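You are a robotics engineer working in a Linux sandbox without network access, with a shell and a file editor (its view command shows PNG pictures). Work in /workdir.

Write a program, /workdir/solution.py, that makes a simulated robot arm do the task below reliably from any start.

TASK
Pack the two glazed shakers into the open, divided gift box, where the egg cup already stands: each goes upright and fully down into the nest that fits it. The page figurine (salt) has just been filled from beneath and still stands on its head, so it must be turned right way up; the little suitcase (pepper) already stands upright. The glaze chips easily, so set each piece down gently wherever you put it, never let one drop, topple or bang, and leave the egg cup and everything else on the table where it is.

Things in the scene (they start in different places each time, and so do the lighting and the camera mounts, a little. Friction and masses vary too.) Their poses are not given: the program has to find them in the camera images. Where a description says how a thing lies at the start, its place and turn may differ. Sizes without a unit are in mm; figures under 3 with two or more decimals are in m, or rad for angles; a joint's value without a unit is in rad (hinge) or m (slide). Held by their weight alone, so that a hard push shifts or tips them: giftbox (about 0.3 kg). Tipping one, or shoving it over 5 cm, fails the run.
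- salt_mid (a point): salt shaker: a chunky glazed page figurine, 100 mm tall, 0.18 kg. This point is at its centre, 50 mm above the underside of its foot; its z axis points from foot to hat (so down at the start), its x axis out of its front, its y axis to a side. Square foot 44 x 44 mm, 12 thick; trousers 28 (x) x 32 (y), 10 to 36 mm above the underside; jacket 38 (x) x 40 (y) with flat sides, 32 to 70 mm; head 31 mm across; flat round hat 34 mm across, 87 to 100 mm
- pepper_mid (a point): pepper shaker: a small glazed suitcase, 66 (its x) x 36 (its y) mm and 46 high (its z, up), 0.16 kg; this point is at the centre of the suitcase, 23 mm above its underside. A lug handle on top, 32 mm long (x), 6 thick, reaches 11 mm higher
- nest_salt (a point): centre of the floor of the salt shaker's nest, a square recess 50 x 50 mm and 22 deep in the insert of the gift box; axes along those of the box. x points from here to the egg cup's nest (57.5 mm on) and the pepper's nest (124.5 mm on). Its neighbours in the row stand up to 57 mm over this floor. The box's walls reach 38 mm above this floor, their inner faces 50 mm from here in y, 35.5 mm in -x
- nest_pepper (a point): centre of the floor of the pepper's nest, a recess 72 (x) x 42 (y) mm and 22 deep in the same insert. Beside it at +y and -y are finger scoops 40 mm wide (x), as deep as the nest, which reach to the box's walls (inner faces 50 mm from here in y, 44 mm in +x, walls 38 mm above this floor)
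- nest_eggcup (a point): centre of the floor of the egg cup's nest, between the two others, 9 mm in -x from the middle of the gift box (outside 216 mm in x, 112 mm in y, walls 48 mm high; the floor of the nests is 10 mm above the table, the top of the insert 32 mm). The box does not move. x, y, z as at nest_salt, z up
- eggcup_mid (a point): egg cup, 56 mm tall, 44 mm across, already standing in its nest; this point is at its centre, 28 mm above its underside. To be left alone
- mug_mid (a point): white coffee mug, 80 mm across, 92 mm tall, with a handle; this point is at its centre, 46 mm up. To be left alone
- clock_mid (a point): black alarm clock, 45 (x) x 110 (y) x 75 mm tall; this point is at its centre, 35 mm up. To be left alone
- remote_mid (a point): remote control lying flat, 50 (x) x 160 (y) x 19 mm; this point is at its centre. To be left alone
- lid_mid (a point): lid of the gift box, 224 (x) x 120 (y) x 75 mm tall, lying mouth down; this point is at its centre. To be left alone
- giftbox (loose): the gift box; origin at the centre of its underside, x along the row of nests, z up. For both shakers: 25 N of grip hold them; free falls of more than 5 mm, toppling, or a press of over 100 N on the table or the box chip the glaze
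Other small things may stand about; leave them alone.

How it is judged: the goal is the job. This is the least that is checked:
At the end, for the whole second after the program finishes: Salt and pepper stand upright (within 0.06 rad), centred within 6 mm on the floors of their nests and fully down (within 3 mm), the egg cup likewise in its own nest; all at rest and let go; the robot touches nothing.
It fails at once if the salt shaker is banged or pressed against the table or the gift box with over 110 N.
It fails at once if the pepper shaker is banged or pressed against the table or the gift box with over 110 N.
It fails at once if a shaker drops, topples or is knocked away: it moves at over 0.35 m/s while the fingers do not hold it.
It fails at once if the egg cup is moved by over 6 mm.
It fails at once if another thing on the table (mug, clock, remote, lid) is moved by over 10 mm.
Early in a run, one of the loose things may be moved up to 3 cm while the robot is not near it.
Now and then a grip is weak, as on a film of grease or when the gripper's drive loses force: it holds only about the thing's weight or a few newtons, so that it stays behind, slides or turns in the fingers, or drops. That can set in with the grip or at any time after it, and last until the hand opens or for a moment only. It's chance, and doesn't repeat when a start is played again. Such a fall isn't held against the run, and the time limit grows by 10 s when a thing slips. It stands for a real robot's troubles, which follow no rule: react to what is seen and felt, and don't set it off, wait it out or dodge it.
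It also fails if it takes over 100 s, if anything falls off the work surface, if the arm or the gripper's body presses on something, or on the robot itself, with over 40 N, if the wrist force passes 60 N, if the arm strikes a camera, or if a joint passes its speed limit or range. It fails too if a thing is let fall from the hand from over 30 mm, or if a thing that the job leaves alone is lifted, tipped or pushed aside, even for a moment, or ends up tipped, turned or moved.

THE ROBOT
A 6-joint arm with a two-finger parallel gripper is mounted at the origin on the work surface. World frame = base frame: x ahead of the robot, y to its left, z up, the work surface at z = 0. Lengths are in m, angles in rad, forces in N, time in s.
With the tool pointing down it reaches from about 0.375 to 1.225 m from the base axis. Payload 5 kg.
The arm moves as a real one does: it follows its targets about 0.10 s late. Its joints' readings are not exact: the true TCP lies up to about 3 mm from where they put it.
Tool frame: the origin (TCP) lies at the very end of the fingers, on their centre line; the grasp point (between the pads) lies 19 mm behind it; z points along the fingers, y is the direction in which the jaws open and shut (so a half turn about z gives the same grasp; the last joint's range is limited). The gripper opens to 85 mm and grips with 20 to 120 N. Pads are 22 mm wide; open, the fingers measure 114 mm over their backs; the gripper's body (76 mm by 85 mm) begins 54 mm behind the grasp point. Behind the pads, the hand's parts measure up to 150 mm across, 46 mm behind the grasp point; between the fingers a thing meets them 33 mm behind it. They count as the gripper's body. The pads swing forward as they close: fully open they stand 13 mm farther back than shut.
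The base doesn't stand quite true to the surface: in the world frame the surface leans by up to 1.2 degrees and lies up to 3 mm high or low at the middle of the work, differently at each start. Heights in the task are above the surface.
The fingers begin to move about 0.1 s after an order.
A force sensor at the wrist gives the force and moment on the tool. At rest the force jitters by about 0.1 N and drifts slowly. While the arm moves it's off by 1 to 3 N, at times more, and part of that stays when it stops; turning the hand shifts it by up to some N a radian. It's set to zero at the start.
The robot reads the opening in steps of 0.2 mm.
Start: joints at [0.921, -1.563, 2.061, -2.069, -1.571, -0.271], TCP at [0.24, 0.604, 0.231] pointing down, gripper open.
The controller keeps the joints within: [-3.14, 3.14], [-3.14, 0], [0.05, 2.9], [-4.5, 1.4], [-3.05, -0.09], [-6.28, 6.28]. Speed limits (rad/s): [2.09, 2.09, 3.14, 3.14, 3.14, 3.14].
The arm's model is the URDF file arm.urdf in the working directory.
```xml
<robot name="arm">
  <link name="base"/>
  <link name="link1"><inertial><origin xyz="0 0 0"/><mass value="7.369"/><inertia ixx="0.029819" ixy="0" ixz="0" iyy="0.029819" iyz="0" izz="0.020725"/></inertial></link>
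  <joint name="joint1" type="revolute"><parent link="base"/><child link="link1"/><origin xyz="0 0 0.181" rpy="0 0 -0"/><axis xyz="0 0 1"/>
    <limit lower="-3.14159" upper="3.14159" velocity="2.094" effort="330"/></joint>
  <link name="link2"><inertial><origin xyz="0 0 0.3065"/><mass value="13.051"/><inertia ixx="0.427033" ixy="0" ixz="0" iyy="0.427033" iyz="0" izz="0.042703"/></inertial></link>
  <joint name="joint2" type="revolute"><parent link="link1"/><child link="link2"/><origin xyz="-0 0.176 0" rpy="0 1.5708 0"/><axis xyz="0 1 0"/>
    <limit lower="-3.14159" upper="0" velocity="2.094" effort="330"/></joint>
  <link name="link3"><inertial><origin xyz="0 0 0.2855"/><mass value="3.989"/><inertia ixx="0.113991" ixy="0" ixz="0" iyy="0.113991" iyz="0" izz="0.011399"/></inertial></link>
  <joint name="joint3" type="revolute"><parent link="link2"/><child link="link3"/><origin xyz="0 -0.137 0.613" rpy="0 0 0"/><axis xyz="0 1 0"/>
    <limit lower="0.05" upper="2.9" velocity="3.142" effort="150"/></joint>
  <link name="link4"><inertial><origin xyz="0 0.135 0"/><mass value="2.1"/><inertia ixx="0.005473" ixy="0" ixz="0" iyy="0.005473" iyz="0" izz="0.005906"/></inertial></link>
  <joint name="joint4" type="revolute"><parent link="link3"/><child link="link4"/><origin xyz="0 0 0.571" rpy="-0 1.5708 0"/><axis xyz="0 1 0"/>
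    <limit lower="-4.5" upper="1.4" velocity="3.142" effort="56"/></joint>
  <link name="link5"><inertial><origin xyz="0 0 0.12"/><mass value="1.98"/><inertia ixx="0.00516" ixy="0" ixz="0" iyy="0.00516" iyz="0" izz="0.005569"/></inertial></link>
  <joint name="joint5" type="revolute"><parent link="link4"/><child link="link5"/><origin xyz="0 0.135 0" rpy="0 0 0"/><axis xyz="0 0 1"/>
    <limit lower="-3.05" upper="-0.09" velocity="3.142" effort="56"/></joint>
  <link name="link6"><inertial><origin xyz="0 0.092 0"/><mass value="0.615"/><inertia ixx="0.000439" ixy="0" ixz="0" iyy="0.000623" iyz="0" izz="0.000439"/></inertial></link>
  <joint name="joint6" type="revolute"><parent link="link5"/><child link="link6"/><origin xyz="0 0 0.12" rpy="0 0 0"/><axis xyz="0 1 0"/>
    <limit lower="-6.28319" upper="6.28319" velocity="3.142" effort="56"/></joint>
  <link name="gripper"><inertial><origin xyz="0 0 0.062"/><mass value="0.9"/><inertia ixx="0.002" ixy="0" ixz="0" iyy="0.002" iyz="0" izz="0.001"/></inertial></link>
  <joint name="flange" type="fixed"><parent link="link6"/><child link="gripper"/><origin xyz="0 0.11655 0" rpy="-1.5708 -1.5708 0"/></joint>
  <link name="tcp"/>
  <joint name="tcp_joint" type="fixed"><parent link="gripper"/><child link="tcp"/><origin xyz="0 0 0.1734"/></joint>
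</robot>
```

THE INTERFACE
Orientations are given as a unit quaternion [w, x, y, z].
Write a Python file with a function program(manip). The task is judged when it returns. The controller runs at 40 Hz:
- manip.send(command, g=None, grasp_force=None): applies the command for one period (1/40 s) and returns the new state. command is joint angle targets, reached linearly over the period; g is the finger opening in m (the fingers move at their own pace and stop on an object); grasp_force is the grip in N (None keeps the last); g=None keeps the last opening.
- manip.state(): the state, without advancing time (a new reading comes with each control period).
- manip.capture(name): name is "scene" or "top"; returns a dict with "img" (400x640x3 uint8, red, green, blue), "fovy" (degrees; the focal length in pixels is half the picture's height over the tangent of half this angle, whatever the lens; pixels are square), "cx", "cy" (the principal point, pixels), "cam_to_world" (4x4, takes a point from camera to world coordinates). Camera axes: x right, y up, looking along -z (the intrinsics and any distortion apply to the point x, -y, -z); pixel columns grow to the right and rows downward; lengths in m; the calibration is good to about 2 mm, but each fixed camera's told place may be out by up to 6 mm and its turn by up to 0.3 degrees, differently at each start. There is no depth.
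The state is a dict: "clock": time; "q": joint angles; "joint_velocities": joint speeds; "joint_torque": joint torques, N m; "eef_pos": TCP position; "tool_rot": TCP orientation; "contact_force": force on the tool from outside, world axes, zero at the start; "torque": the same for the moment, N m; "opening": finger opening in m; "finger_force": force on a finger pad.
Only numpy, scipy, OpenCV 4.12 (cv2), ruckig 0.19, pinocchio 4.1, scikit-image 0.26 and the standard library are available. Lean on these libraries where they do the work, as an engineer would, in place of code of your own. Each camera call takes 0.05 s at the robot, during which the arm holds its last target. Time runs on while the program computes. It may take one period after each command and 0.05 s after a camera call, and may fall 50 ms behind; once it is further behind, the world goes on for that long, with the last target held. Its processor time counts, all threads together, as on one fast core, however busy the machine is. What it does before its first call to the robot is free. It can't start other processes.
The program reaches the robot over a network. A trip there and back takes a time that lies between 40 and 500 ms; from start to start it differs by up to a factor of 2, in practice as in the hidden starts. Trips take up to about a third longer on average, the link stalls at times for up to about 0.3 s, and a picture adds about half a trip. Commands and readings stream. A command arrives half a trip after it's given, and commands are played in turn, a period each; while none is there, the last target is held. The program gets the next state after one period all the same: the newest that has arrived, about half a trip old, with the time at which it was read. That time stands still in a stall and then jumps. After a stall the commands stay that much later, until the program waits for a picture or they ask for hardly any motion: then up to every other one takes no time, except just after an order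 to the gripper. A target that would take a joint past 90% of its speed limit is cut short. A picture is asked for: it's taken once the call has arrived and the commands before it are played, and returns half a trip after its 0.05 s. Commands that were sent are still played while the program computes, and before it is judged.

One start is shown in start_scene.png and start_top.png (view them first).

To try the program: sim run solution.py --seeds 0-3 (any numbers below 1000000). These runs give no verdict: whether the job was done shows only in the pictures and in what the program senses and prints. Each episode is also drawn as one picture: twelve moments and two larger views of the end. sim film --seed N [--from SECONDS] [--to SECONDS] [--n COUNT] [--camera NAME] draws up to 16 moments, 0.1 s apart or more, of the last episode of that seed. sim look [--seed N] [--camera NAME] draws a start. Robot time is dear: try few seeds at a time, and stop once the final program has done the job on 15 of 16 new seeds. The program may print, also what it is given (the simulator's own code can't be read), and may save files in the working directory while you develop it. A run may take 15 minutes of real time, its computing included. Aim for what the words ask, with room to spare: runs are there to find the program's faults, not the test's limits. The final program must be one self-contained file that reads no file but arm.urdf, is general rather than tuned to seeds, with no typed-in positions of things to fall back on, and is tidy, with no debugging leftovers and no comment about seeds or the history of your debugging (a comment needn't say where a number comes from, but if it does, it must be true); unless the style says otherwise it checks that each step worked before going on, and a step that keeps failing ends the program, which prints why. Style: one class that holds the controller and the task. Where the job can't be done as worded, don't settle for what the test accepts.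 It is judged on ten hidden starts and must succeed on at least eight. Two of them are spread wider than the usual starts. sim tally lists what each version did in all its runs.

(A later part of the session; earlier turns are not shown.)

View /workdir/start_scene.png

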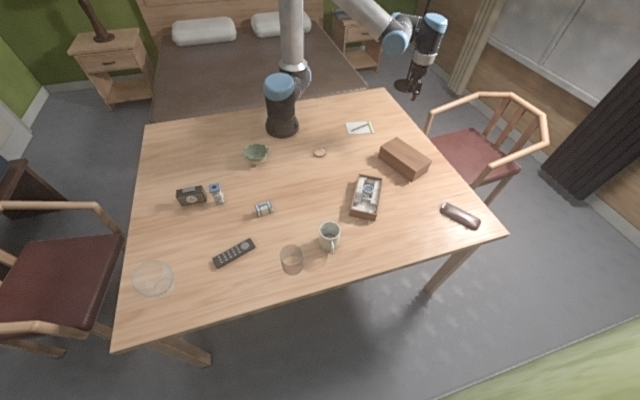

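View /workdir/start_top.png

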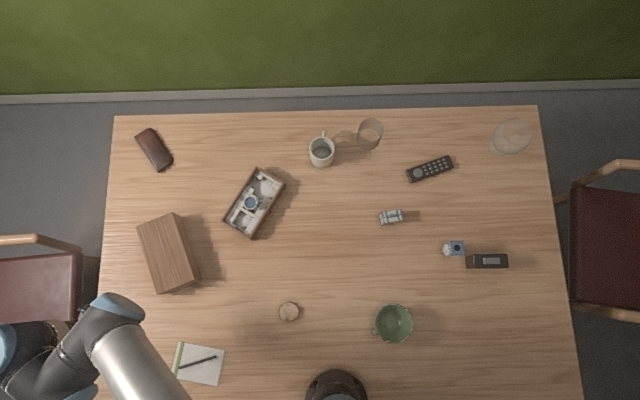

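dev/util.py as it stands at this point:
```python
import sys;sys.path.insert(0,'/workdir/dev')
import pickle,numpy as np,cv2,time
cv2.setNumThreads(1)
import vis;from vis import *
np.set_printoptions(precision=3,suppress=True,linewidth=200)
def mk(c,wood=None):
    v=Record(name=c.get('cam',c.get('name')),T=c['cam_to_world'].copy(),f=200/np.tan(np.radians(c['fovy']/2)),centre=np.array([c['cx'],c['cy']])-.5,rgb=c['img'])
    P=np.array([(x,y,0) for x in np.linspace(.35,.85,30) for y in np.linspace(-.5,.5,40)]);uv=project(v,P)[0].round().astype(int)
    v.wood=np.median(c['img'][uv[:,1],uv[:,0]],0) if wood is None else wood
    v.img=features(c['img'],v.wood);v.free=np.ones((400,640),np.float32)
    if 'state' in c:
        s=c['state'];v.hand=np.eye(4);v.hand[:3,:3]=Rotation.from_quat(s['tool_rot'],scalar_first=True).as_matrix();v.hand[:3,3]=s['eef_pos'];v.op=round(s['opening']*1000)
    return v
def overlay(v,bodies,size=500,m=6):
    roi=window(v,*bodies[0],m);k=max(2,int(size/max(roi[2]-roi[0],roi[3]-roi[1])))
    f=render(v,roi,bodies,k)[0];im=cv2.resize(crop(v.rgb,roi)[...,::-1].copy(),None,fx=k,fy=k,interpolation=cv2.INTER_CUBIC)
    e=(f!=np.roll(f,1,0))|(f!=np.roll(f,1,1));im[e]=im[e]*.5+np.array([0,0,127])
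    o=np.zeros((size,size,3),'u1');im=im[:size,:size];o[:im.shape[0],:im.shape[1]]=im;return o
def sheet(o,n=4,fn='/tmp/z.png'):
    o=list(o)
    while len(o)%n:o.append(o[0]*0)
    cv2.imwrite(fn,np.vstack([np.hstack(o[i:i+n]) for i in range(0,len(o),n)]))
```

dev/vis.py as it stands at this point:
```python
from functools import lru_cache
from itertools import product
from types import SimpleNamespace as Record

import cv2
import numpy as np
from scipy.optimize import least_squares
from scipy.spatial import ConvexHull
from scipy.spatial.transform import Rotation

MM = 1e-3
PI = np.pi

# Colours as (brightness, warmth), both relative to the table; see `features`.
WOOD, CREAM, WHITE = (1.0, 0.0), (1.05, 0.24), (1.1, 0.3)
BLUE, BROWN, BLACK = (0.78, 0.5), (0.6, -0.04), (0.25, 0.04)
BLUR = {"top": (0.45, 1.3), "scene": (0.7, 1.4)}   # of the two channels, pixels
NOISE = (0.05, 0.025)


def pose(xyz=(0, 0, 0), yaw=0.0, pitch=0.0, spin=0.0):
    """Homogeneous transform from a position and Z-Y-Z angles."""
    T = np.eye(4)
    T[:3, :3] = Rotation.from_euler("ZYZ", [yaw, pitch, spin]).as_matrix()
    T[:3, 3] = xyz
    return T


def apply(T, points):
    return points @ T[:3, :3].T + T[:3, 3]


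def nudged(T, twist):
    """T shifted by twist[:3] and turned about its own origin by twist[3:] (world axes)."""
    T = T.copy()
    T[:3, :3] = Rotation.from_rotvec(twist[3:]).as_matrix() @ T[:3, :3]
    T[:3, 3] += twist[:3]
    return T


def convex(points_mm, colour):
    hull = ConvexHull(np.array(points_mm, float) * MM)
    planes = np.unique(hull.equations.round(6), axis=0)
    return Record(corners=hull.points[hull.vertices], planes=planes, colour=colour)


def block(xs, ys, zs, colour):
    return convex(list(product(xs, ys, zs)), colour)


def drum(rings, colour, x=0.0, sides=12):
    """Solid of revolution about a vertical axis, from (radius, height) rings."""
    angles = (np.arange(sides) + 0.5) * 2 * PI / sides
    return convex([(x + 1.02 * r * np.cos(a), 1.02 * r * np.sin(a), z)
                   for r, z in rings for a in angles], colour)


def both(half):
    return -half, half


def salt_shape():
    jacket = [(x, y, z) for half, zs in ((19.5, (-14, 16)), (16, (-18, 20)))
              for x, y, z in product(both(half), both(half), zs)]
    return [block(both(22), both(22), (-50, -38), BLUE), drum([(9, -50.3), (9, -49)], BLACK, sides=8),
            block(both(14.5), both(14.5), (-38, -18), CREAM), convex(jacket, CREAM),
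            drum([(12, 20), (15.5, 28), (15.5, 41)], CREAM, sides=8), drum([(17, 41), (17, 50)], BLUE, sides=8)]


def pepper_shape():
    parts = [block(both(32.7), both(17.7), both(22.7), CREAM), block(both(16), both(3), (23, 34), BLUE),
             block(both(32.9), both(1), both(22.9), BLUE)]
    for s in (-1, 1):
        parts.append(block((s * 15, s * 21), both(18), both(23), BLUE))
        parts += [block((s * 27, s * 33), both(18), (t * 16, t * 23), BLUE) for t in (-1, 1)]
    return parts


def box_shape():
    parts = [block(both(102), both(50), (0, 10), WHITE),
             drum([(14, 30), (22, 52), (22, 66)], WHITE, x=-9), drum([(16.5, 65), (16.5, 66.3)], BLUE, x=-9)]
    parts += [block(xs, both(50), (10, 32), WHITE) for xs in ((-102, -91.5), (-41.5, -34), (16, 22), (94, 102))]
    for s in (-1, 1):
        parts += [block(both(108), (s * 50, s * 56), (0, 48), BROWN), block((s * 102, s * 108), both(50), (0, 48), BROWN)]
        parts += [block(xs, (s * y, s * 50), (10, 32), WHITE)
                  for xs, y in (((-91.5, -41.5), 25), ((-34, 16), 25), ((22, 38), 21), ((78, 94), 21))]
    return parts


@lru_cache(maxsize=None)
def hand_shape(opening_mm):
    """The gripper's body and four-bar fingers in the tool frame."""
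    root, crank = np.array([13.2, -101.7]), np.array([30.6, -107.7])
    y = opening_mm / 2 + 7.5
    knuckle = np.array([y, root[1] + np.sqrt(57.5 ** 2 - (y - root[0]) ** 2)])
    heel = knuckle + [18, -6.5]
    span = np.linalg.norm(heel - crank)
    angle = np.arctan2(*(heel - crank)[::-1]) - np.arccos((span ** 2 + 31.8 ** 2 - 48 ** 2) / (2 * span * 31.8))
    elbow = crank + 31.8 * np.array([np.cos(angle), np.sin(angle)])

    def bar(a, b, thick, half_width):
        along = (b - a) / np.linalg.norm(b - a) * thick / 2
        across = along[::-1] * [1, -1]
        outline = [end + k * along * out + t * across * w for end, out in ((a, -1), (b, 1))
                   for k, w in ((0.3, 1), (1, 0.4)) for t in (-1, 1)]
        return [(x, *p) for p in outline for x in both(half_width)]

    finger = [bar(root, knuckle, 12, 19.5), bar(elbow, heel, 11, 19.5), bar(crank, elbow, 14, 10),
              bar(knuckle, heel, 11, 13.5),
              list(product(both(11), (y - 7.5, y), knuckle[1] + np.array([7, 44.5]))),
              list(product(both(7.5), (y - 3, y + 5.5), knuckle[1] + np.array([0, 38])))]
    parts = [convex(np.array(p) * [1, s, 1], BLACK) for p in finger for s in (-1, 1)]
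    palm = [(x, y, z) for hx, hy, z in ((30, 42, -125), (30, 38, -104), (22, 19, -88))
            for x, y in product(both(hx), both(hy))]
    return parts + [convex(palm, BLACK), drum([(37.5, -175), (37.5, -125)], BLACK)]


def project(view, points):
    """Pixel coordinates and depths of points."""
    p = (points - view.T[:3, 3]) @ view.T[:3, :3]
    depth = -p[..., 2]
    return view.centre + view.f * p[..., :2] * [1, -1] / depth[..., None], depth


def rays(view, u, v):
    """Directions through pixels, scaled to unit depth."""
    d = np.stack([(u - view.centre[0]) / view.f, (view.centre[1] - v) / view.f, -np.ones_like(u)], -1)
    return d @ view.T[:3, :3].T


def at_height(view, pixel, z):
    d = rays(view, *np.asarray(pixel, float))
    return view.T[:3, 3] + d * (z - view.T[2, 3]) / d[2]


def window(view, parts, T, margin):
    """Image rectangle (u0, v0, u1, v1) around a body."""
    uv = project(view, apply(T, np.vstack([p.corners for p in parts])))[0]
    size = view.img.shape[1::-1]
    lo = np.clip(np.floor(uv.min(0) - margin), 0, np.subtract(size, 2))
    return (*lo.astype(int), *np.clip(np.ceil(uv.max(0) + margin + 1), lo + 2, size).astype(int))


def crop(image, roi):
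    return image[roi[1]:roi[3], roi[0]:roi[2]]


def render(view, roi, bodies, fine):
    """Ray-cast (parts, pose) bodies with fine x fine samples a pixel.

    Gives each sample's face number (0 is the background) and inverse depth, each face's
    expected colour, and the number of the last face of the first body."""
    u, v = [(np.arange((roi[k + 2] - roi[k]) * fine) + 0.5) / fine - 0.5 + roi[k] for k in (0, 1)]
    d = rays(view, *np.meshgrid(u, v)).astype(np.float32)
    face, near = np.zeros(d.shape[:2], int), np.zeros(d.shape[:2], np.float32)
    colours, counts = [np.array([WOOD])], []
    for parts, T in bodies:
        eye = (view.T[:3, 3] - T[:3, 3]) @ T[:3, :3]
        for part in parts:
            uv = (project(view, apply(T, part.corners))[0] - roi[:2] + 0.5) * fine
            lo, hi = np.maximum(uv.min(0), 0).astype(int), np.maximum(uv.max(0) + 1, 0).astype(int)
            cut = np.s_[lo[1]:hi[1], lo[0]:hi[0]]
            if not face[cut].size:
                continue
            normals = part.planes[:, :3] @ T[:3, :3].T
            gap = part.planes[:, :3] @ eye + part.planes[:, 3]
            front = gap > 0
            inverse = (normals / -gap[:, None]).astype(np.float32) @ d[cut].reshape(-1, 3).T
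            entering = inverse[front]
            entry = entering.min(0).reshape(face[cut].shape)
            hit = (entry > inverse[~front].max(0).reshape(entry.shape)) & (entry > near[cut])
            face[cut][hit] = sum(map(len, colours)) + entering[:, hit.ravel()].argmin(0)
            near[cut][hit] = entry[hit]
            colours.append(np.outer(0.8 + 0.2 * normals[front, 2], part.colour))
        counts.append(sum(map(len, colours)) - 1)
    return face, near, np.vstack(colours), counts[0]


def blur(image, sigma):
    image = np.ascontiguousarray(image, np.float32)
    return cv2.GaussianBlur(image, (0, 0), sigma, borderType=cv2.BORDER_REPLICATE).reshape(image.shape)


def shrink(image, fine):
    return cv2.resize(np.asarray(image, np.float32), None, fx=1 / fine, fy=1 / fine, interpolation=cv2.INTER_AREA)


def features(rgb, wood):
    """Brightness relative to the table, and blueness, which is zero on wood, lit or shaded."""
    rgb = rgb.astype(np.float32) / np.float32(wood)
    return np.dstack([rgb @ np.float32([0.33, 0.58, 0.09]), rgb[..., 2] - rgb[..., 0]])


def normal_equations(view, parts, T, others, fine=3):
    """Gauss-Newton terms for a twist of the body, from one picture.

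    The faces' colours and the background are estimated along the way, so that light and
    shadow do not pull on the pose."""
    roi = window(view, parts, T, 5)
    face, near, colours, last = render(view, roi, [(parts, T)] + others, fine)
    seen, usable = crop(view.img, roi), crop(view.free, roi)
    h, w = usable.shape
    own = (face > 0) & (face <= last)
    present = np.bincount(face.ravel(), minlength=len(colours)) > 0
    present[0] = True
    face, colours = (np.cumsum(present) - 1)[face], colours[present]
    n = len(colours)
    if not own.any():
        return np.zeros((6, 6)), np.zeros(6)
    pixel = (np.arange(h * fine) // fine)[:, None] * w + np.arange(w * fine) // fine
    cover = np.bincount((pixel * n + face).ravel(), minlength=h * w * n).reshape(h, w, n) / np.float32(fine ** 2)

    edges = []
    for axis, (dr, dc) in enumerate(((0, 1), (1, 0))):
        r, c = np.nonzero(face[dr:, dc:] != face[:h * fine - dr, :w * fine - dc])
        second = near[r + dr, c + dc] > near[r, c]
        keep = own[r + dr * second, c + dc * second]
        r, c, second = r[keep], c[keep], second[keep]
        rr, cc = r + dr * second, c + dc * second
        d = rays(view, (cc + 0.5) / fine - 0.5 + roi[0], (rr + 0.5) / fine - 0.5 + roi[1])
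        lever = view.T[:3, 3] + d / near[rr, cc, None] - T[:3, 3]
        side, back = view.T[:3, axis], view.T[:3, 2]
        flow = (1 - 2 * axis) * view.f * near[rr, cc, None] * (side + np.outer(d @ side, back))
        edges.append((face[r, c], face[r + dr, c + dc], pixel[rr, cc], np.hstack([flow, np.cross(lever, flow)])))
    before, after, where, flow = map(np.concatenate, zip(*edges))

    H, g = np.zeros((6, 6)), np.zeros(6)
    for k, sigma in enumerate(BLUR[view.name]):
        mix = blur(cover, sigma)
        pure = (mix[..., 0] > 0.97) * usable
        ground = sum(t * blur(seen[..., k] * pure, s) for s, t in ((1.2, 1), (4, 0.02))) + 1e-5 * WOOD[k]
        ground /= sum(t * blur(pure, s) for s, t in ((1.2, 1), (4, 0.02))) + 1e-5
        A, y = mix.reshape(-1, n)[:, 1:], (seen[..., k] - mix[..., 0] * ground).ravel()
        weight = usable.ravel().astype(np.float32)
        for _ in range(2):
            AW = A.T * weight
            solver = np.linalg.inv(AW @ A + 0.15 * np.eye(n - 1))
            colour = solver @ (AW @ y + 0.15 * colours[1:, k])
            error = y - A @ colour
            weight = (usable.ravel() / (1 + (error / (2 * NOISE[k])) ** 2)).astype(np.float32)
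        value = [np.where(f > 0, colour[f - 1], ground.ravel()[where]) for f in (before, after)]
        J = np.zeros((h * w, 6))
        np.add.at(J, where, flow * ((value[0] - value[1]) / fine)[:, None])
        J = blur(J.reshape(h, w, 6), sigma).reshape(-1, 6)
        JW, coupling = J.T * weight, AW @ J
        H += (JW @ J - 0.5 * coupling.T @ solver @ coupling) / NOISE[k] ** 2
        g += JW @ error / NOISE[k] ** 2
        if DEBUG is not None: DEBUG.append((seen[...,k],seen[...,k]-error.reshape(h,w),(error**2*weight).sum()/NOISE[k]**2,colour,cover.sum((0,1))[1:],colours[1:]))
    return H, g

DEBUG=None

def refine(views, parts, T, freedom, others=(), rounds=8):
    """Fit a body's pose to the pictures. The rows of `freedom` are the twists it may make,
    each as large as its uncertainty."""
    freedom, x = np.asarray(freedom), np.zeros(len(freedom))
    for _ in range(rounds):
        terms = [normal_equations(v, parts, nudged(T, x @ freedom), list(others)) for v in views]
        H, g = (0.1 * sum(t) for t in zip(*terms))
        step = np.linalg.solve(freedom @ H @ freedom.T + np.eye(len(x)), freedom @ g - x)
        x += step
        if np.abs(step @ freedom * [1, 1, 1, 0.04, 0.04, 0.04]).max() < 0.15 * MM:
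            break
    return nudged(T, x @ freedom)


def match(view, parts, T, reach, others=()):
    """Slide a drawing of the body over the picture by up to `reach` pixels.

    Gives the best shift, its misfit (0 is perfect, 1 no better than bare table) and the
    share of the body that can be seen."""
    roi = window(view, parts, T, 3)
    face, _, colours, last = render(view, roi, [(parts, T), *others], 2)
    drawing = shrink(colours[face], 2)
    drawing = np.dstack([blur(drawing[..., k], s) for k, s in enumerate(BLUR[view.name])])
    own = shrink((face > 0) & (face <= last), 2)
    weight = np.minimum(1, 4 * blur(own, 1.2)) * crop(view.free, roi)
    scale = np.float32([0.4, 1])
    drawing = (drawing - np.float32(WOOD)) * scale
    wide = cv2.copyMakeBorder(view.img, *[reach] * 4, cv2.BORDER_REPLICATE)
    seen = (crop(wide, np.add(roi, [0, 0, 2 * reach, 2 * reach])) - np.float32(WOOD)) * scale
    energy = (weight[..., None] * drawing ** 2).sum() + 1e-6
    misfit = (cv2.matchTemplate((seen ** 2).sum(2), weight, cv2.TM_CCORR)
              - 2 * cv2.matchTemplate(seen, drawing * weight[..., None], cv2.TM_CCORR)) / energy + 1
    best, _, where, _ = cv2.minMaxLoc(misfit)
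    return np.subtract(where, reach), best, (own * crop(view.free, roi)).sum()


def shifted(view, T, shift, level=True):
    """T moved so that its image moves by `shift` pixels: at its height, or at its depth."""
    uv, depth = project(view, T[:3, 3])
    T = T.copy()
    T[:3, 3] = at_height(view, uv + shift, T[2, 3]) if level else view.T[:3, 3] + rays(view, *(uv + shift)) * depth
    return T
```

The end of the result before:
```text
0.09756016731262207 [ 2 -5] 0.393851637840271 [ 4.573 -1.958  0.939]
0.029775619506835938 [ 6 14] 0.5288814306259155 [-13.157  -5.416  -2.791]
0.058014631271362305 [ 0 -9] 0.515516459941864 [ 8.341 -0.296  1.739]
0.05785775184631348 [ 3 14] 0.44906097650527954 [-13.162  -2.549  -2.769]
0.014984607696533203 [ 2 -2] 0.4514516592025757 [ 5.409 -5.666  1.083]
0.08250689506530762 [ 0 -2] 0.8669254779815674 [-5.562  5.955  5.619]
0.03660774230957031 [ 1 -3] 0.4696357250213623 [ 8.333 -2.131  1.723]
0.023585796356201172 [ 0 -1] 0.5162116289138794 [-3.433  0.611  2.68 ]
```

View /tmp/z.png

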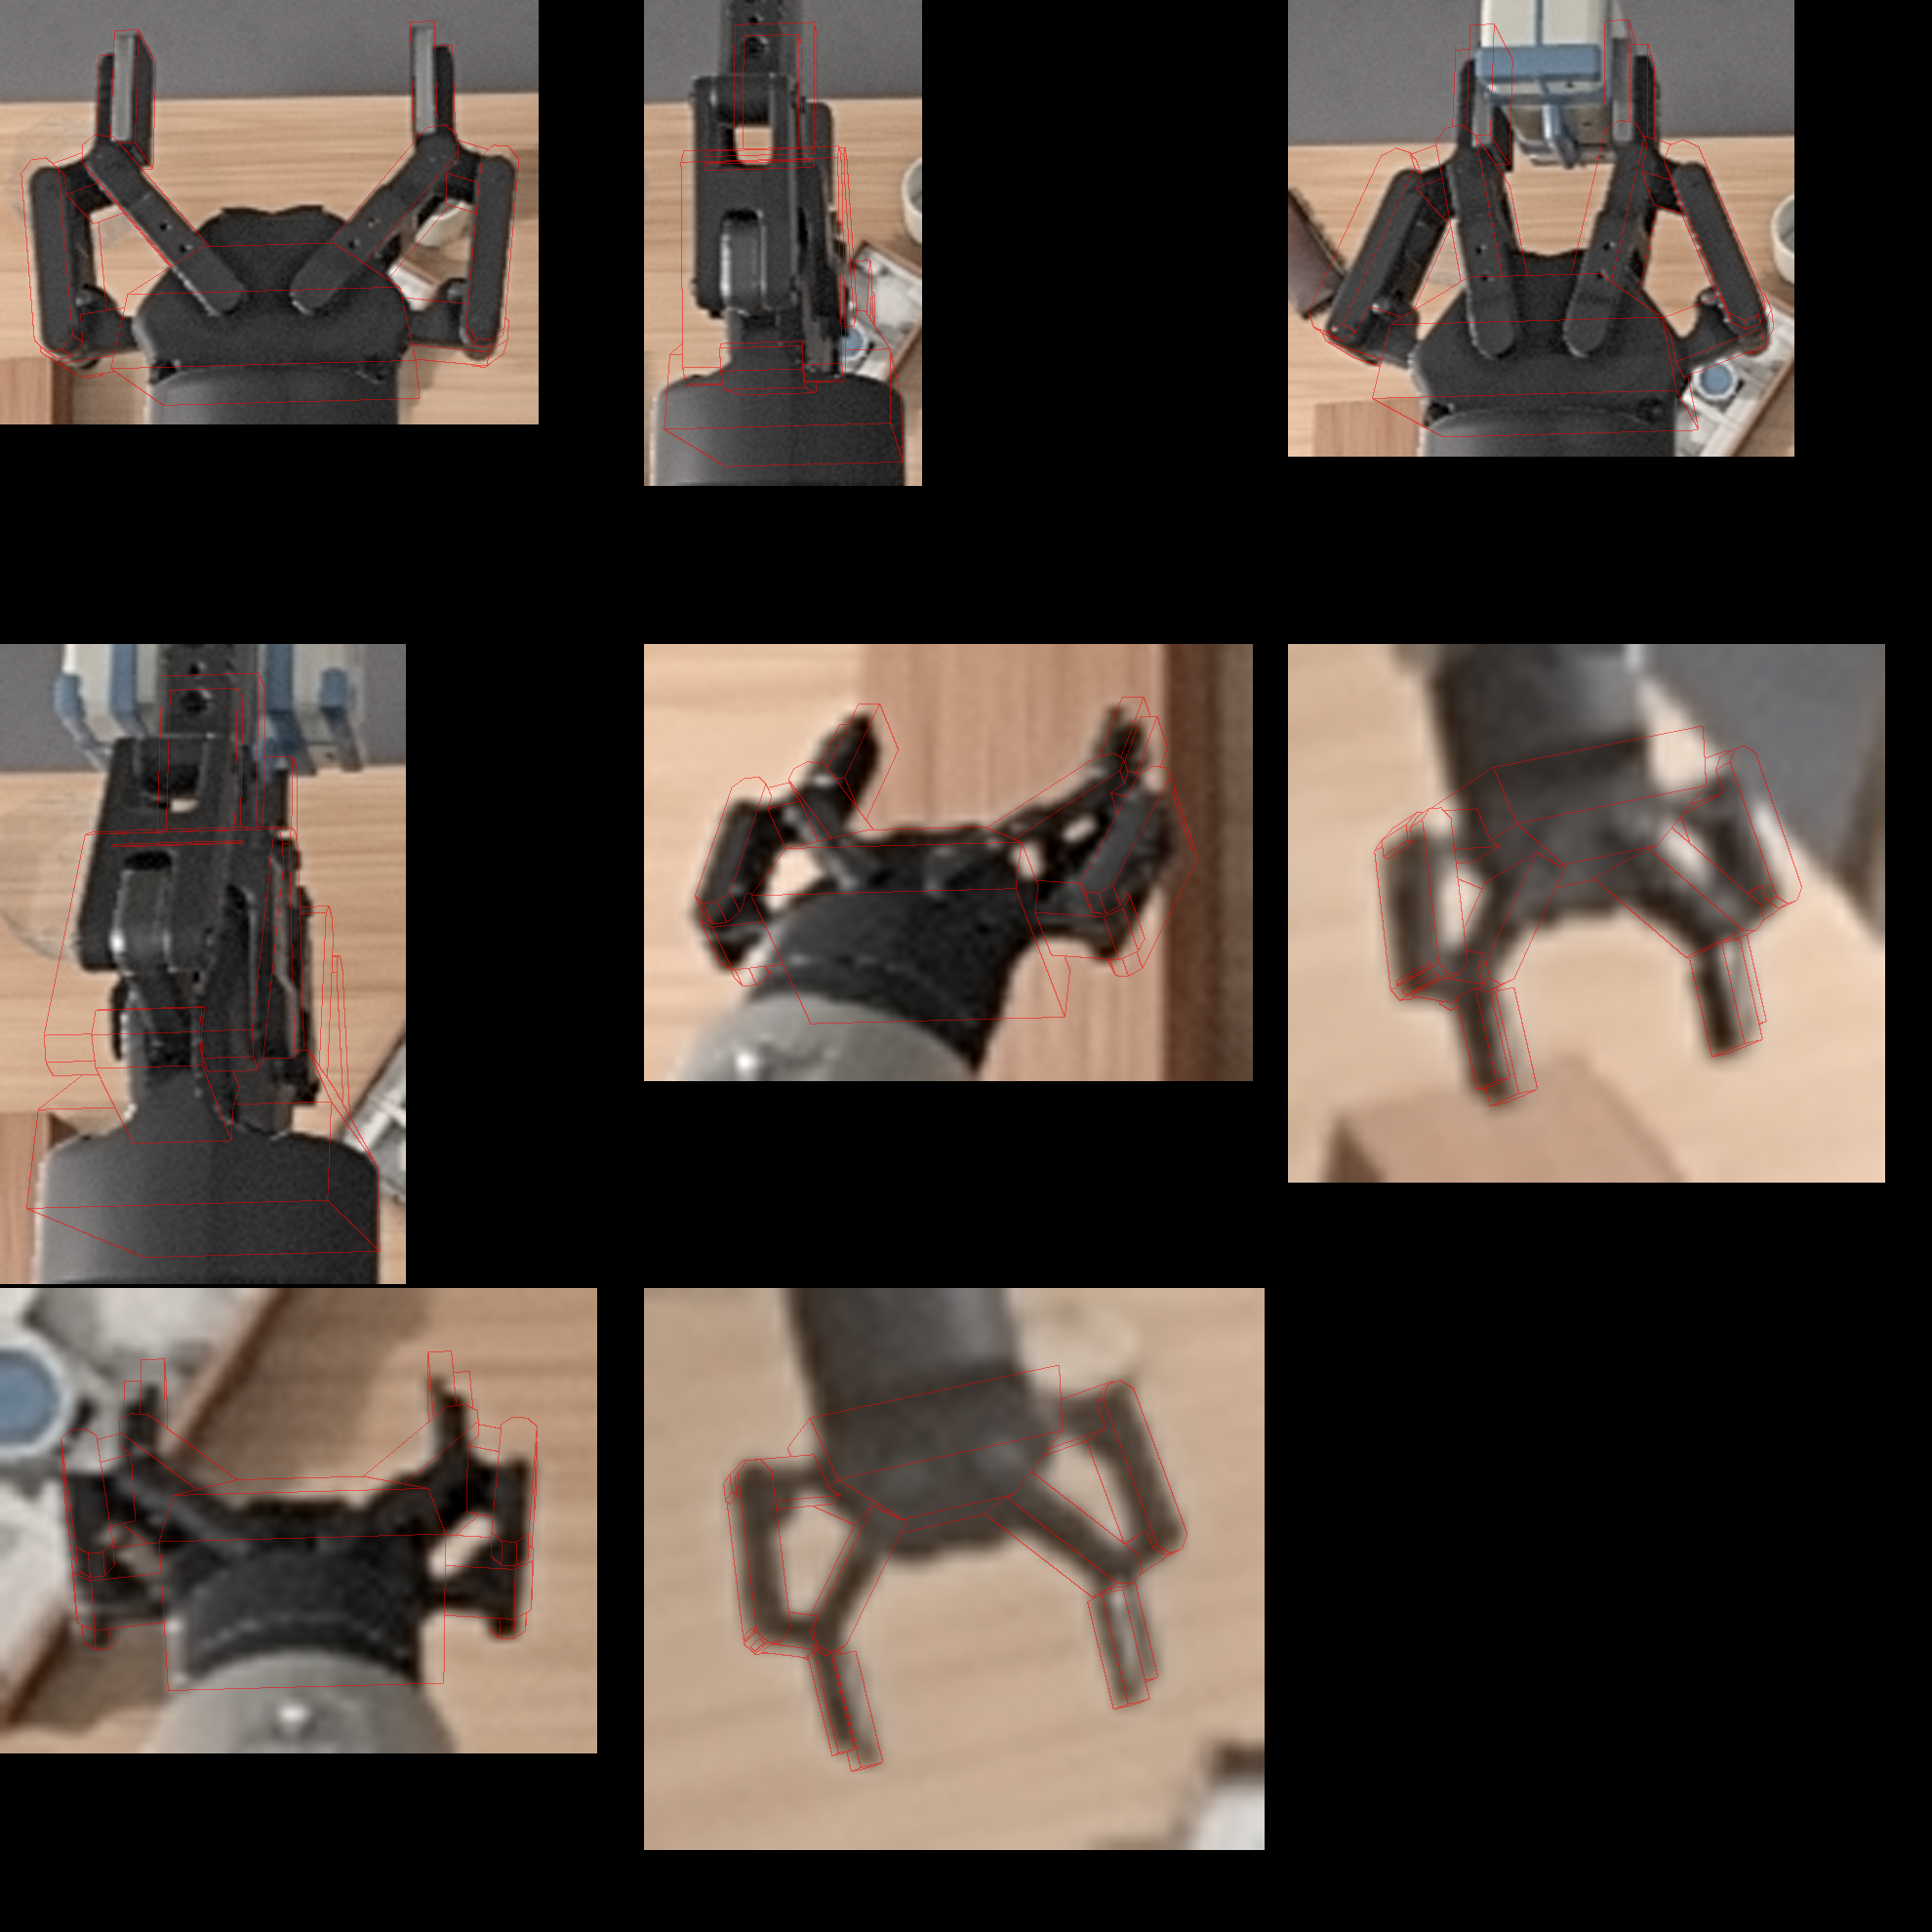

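```bash
cd /workdir; cat > dev/t2.py <<'E'
from util import *
from multiprocessing import Pool
_,p2=pickle.load(open('data/explore2.pkl','rb'));_,p1=pickle.load(open('data/explore.pkl','rb'))
GAM=float(sys.argv[1])
P0=dict(st=10,sw=17.5,ct=9.5,cw=14,dt=12,dw=7,ft=10,fw=7.5,py=7,pw=11,pz=44.5,by=5.5,bw=7.5,bz=38,ax=13,ay=17,az=-86,mx=14,my=40,mz=-108,r=37.5,rz=-120,hy=18,hz=-6.5,bump=5,
 tx=3,ty=-2,tz=0,trx=0,try_=0,trz=0,sx=-2,sy=2,sz=2,srx=0,sry=0,srz=0,bt=5,bs=8)
def shape(op,p):
    p=Record(**p)
    root, crank = np.array([13.2, -101.7]), np.array([30.6, -107.7])
    y = op / 2 + 7.5
    knuckle = np.array([y, root[1] + np.sqrt(57.5 ** 2 - (y - root[0]) ** 2)])
    heel = knuckle + [p.hy, p.hz]
    span = np.linalg.norm(heel - crank)
    angle = np.arctan2(*(heel - crank)[::-1]) - np.arccos((span ** 2 + 31.8 ** 2 - 48 ** 2) / (2 * span * 31.8))
    elbow = crank + 31.8 * np.array([np.cos(angle), np.sin(angle)])
    def bar(a, b, thick, half_width):
        along = (b - a) / np.linalg.norm(b - a) * thick / 2
        across = along[::-1] * [1, -1]
        outline = [end + k * along * out + t * across * w for end, out in ((a, -1), (b, 1)) for k, w in ((0.3, 1), (1, 0.4)) for t in (-1, 1)]
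        return [(x, *p) for p in outline for x in both(half_width)]
    finger = [bar(root, knuckle, p.st,p.sw), bar(elbow, heel, p.ct,p.cw), bar(crank, elbow+[0,p.bump-5], p.dt,p.dw), bar(knuckle, heel, p.ft,p.fw),
              list(product(both(p.pw), (y - 7.5, y-7.5+p.py), knuckle[1] + np.array([7, p.pz])))
              ,list(product(both(p.bw), (y - 3, y + p.by), knuckle[1] + np.array([0, p.bz])))]
    parts = [convex(np.array(q) * [1, s, 1], BLACK) for q in finger for s in (-1, 1)]
    palm = [(x, y, z) for hx, hy, z in ((p.mx, 37, -125), (p.mx, p.my, p.mz), (p.ax, p.ay, p.az)) for x, y in product(both(hx), both(hy))]
    return parts + [convex(palm, BLACK), drum([(p.r, -200), (p.r, p.rz)], BLACK)]
pics=[p for p in p2 if p['name']=='gr']+p2[2:8]+[p2[11],p2[12],p2[13],p2[-4],p2[-3]]+[p1[3],p1[4],p1[5],p1[7]]
V=[mk(c,np.array([185,150,122.])) for c in pics]
def cam(v,p):
    k=list(p.values());x=k[25:31] if v.name=='top' else k[31:37];u=Record(**vars(v));u.T=nudged(v.T,-np.array(x)*1e-3);return u
for v in V: v.roi=window(cam(v,P0),shape(v.op,P0)[:-1],v.hand,6)
def res(x):
    p=dict(zip(P0,x));out=[]
    for v in V:
        u=cam(v,p);fine=3 if v.hand[2,3]>.5 else 5
        f,_,col,_=render(u,v.roi,[(shape(v.op,p),v.hand)],fine);_,f=np.unique(f,return_inverse=True);n=f.max()+1
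        seen=crop(v.img,v.roi)[...,0]**GAM;h,w=seen.shape
        pixel = (np.arange(h * fine) // fine)[:, None] * w + np.arange(w * fine) // fine
        mix=blur(np.bincount((pixel*n+f).ravel(),minlength=h*w*n).reshape(h,w,n)/fine**2,p['bt' if v.name=='top' else 'bs']/10)
        if not hasattr(v,'pure'): v.pure=cv2.erode((mix[...,0]>.97).astype('u1'),np.array([[0,1,0],[1,1,1],[0,1,0]],'u1'))
        pure=v.pure
        gr=(blur(seen*pure,1.2)+.02*blur(seen*pure,4)+1e-6)/(blur(pure,1.2)+.02*blur(pure,4)+1e-6)
        A=mix.reshape(-1,n)[:,1:];y=(seen-mix[...,0]*gr).ravel();c=np.linalg.solve(A.T@A+3*np.eye(n-1),A.T@y+3*.28**GAM)
        e=(y-A@c)/.06;out.append(np.sign(e)*np.sqrt(4*np.log1p(e*e/4))*(.6 if fine==3 else 1))
    pr=(x-np.array(list(P0.values())))/np.r_[[2.]*25,[4,4,4,2.5,2.5,2.5]*2,5,5]
    return np.r_[np.concatenate(out),pr*4]
x=np.array(list(P0.values()),float)
for it in range(12):
    for v in V: vars(v).pop('pure',None)
    r=res(x);h=1. if it<5 else .5
    with Pool(4) as pl: R=pl.map(res,[x+s*h*e for e in np.eye(len(x)) for s in(1,-1)])
    J=(np.array(R[::2])-np.array(R[1::2])).T/2/h
    d=np.linalg.solve(J.T@J+np.eye(len(x)),-J.T@r);x+=np.clip(d*1.3,-2,2);print(round(r@r),end=' ')
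p=dict(zip(P0,x));print({k:float(round(a,1)) for k,a in p.items()})
sheet([overlay(cam(v,p),[(shape(v.op,p)[:-1],v.hand),(shape(v.op,p)[-1:],v.hand)],400) for v in V],5)
E
export OMP_NUM_THREADS=1 OPENBLAS_NUM_THREADS=1; time python3 dev/t2.py 1; python3 dev/t2.py 2.2
```

View /tmp/z.png

```text
87934 76403 71643 68792 67404 66102 65848 65909 65847 65770 65756 65675 {'st': 10.2, 'sw': 14.1, 'ct': 10.2, 'cw': 11.9, 'dt': 11.1, 'dw': 4.1, 'ft': 11.0, 'fw': 6.2, 'py': 7.2, 'pw': 9.9, 'pz': 42.2, 'by': 5.4, 'bw': 6.3, 'bz': 36.7, 'ax': 9.6, 'ay': 18.3, 'az': -74.4, 'mx': 8.8, 'my': 39.3, 'mz': -102.2, 'r': 35.8, 'rz': -127.6, 'hy': 17.9, 'hz': -6.4, 'bump': 8.2, 'tx': 6.0, 'ty': -1.5, 'tz': 1.3, 'trx': 1.3, 'try_': 3.4, 'trz': -3.6, 'sx': -0.7, 'sy': -1.8, 'sz': 2.7, 'srx': 2.6, 'sry': 2.6, 'srz': -1.8, 'bt': 4.9, 'bs': 5.5}
115049 98745 92912 89575 87023 85789 84375 84229 84326 84113 84121 84077 {'st': 11.5, 'sw': 13.1, 'ct': 10.9, 'cw': 12.0, 'dt': 11.6, 'dw': 4.3, 'ft': 11.1, 'fw': 7.0, 'py': 7.2, 'pw': 10.3, 'pz': 43.0, 'by': 5.9, 'bw': 6.6, 'bz': 37.1, 'ax': 10.1, 'ay': 18.5, 'az': -74.0, 'mx': 9.0, 'my': 39.8, 'mz': -102.0, 'r': 36.3, 'rz': -127.8, 'hy': 18.1, 'hz': -6.5, 'bump': 8.0, 'tx': 6.4, 'ty': -1.1, 'tz': 0.1, 'trx': 0.9, 'try_': 3.7, 'trz': -4.0, 'sx': -1.1, 'sy': -2.8, 'sz': 2.3, 'srx': 2.7, 'sry': 2.5, 'srz': -2.8, 'bt': 4.5, 'bs': 5.1}

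real	1m28.418s
user	5m13.826s
sys	0m5.078s
```

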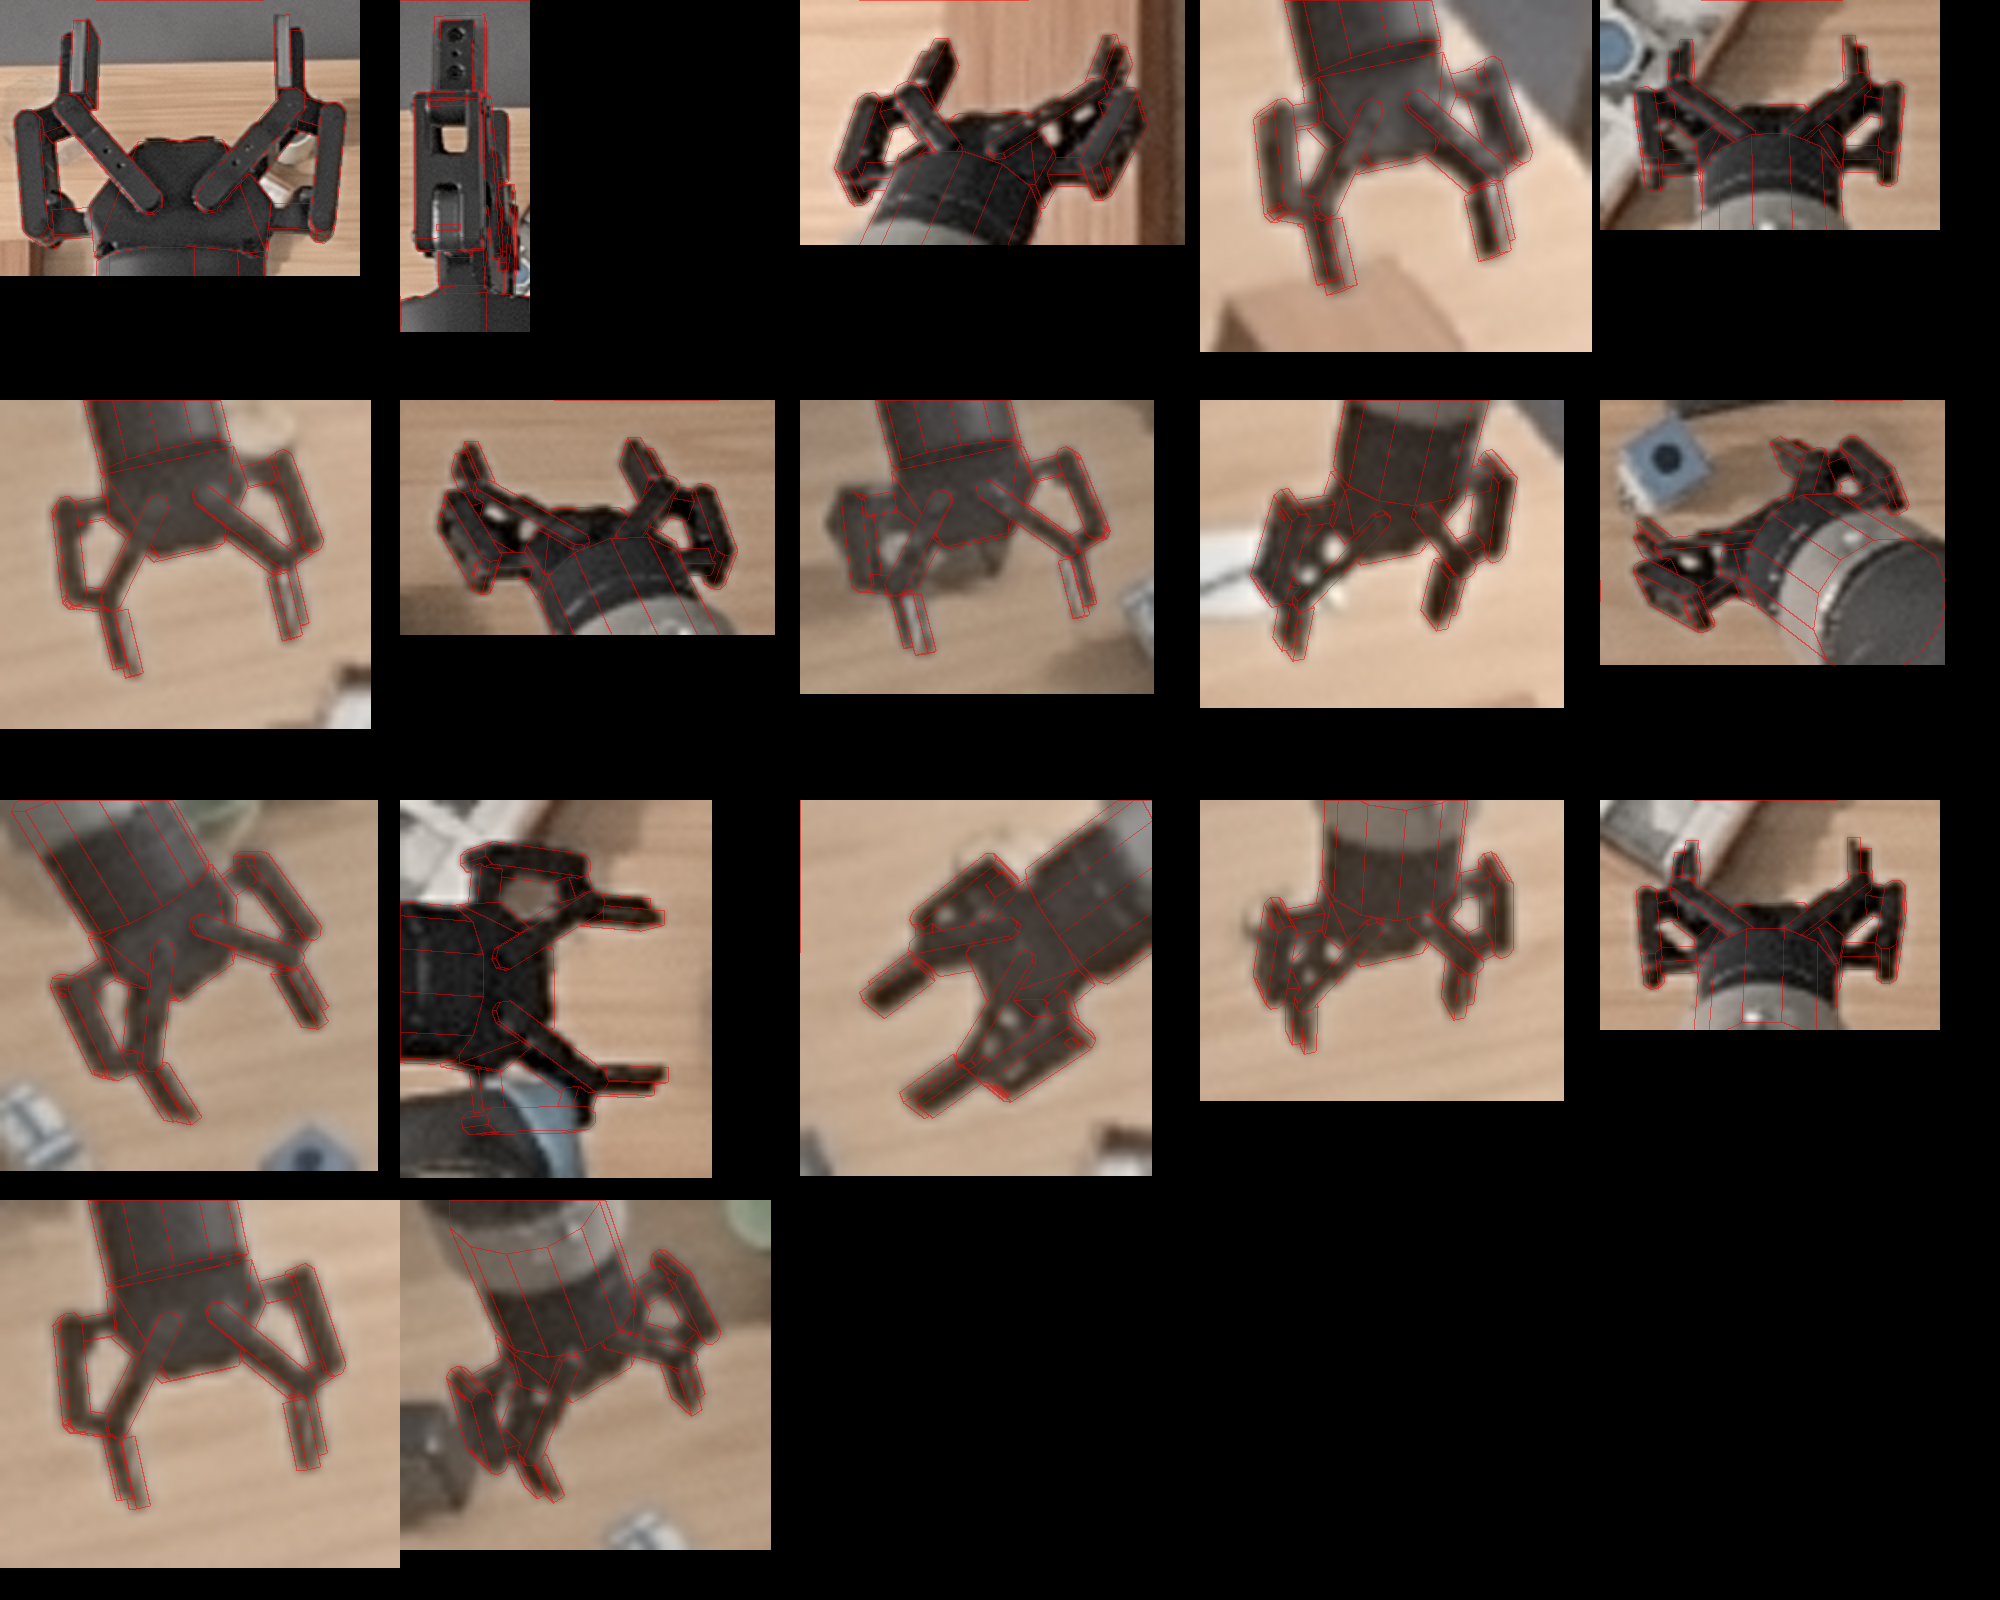

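```bash
cd /workdir; python3 - <<'E'
s=open('dev/vis.py').read()
a=s.index("    finger = [bar(root");b=s.index("def project")
s=s[:a]+'''    finger = [bar(root, knuckle, 10.2, 14.1), bar(elbow, heel, 10.2, 11.9), bar(crank, elbow + [0, 3], 11, 4),
              bar(knuckle, heel, 11, 6.2),
              list(product(both(10), (y - 7.5, y - 0.3), knuckle[1] + np.array([7, 42.5]))),
              list(product(both(6.3), (y - 3, y + 5.4), knuckle[1] + np.array([0, 36.7])))]
    parts = [convex(np.array(p) * [1, s, 1], BLACK) for p in finger for s in (-1, 1)]
    palm = [(x, y, z) for half, z in ((37, -128), (39.3, -102), (18.3, -74.4))
            for x, y in product(both(9.2), both(half))]
    return parts + [convex(palm, BLACK), drum([(35.8, -200), (35.8, -127.6)], BLACK)]


'''+s[b:]
s=s.replace('BLUR = {"top": (0.45, 1.3), "scene": (0.7, 1.4)}','BLUR = (0.52, 1.3)').replace('BLUR[view.name]','BLUR')
open('dev/vis.py','w').write(s)
E
cat > dev/t3.py <<'E'
from util import *
_,p2=pickle.load(open('data/explore2.pkl','rb'));_,p1=pickle.load(open('data/explore.pkl','rb'))
pics=p2[2:8]+[p2[11],p2[12],p2[13],p2[-4],p2[-3]]+[p1[3],p1[4],p1[5],p1[7]]
wood={c['cam']:mk(c).wood for c in p2[:2]};print(wood)
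obs={'top':[],'scene':[]}
for c in pics:
    v=mk(c,wood[c['cam']]);H=hand_shape(v.op);T=v.hand;t=time.time()
    sh,mis,_=match(v,H[:-1],T,5,[(H[-1:],T)]);T=shifted(v,T,sh,False)
    T=refine([v],H[:-1],T,np.c_[v.T[:3,:2].T*.01,np.zeros((2,3))],[(H[-1:],T)]);print(v.name,round(time.time()-t,3),sh,round(mis,2),v.hand[:3,3],(T-v.hand)[:3,3]*1000)
    obs[v.name].append((v,v.hand[:3,3],project(v,T[:3,3])[0]))
cal={}
for n,O in obs.items():
    v=O[0][0];sg=np.array([3,3,3,2.5,2.5,2.5])*1e-3
    def r(x,O):
        u=Record(**vars(v));u.T=nudged(v.T,x*sg);return np.r_[np.ravel([project(u,p)[0]-uv for _,p,uv in O])/.15,x]
    x=least_squares(r,np.zeros(6),args=(O[:3],)).x;print(n,x);print((r(x,O)[:-6]*.15*3.5).reshape(-1,2));cal[n]=nudged(v.T,x*sg)
pickle.dump((cal,wood),open('data/cal0.pkl','wb'))
# plane
V=[mk(c) for c in p2[:2]]
for v in V:v.T=cal[v.name]
X,Y=np.meshgrid(np.arange(.25,.95,.004),np.arange(-.6,.6,.008))
def rect(v,im,x):
    uv=project(v,np.dstack([X,Y,x[0]+x[1]*(X-.6)+x[2]*Y]))[0].astype('f4');return cv2.remap(im,uv[...,0],uv[...,1],cv2.INTER_CUBIC)
t=time.time()
ok=np.all([rect(v,cv2.erode(((abs(v.img[...,1])<.06)&(v.img[...,0]>.6)).astype('f4'),np.ones((7,7))),np.zeros(3))>.9 for v in V],0)
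def tex(v,x):
    a=rect(v,v.img[...,0],x);return (blur(a,1)-blur(a,4))
def r(x): return (tex(V[0],x)-tex(V[1],x))[ok]/.01
s=least_squares(r,np.zeros(3),loss='cauchy',x_scale=[.003,.01,.01],diff_step=None,jac=lambda x:np.array([(r(x+d)-r(x-d))/2/d.sum() for d in np.diag([.001,.004,.004])]).T,max_nfev=12);print(s.x*1000,s.nfev,time.time()-t,np.corrcoef(tex(V[0],s.x)[ok],tex(V[1],s.x)[ok])[0,1])
for z in np.arange(-8,9,2): print(z,np.log1p(r(s.x+[z*1e-3,0,0])**2).mean())
cv2.imwrite('/tmp/z.png',cv2.resize(np.hstack([128+2000*tex(v,s.x)*ok for v in V]),None,fx=3,fy=6))
E
export OMP_NUM_THREADS=1 OPENBLAS_NUM_THREADS=1;python3 dev/t3.py
```

View /tmp/z.png

```text
{'top': array([175. , 143.5, 118. ]), 'scene': array([186., 160., 137.])}
top 0.1 [ 1 -2] 0.31 [0.55 0.42 0.2 ] [ 4.586 -1.293  0.947]
scene 0.057 [ 0 -2] 0.3 [0.55 0.42 0.2 ] [-4.516  4.687  4.525]
top 0.054 [ 1 -1] 0.32 [ 0.62 -0.    0.17] [ 2.745 -1.753  0.559]
scene 0.043 [ 0 -2] 0.16 [ 0.62 -0.    0.17] [-4.684  1.946  3.942]
top 0.031 [0 0] 0.16 [ 0.6  -0.4   0.16] [ 0.627 -0.043  0.131]
scene 0.039 [ 0 -1] 0.15 [ 0.6  -0.4   0.16] [-3.757  1.124  3.049]
scene 0.054 [ 1 -2] 0.27 [0.5  0.3  0.25] [-3.727  4.098  3.793]
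top 0.044 [ 0 -1] 0.18 [ 0.592 -0.182  0.14 ] [ 1.912 -0.398  0.396]
scene 0.037 [ 0 -1] 0.11 [ 0.592 -0.182  0.14 ] [-3.676  1.441  3.072]
top 0.083 [ 1 -1] 0.55 [ 0.5   -0.01   0.108] [ 2.931 -1.316  0.601]
scene 0.043 [ 0 -1] 0.12 [ 0.5   -0.01   0.108] [-4.117  2.164  3.582]
scene 0.033 [ 0 -1] 0.17 [0.55 0.1  0.17] [-3.448  1.605  2.946]
top 0.017 [ 0 -1] 0.32 [0.55 0.05 0.15] [ 2.856 -0.179  0.595]
scene 0.043 [ 0 -1] 0.16 [0.55 0.05 0.15] [-3.991  1.687  3.366]
scene 0.038 [ 0 -1] 0.11 [ 0.496 -0.319  0.13 ] [-3.886  1.51   3.243]
top [-0.644  0.67   0.435 -0.715  0.391  1.723]
[[ 0.236  0.088]
 [-0.674  0.211]
 [ 0.379 -0.261]
 [ 0.392  0.074]
 [-0.895  0.214]
 [ 0.911 -0.107]]
scene [ 0.058  0.161 -1.507 -0.984 -0.903  0.108]
[[-0.432 -0.016]
 [ 0.496  0.377]
 [-0.082 -0.252]
 [-0.681 -0.997]
 [ 0.175 -0.637]
 [ 0.127 -0.503]
 [ 0.679 -1.454]
 [ 0.623 -0.766]
 [-0.172 -0.445]]
[1.37  1.952 7.279] 12 0.2557408809661865 0.8683529111734889
-8 1.133188
-6 0.9772855
-4 0.8150173
-2 0.6759415
0 0.6148516
2 0.6806873
4 0.8289185
6 0.99687475
8 1.1542976
[ WARN:0@1.662] global loadsave.cpp:1063 imwrite_ Unsupported depth image for selected encoder is fallbacked to CV_8U.
```

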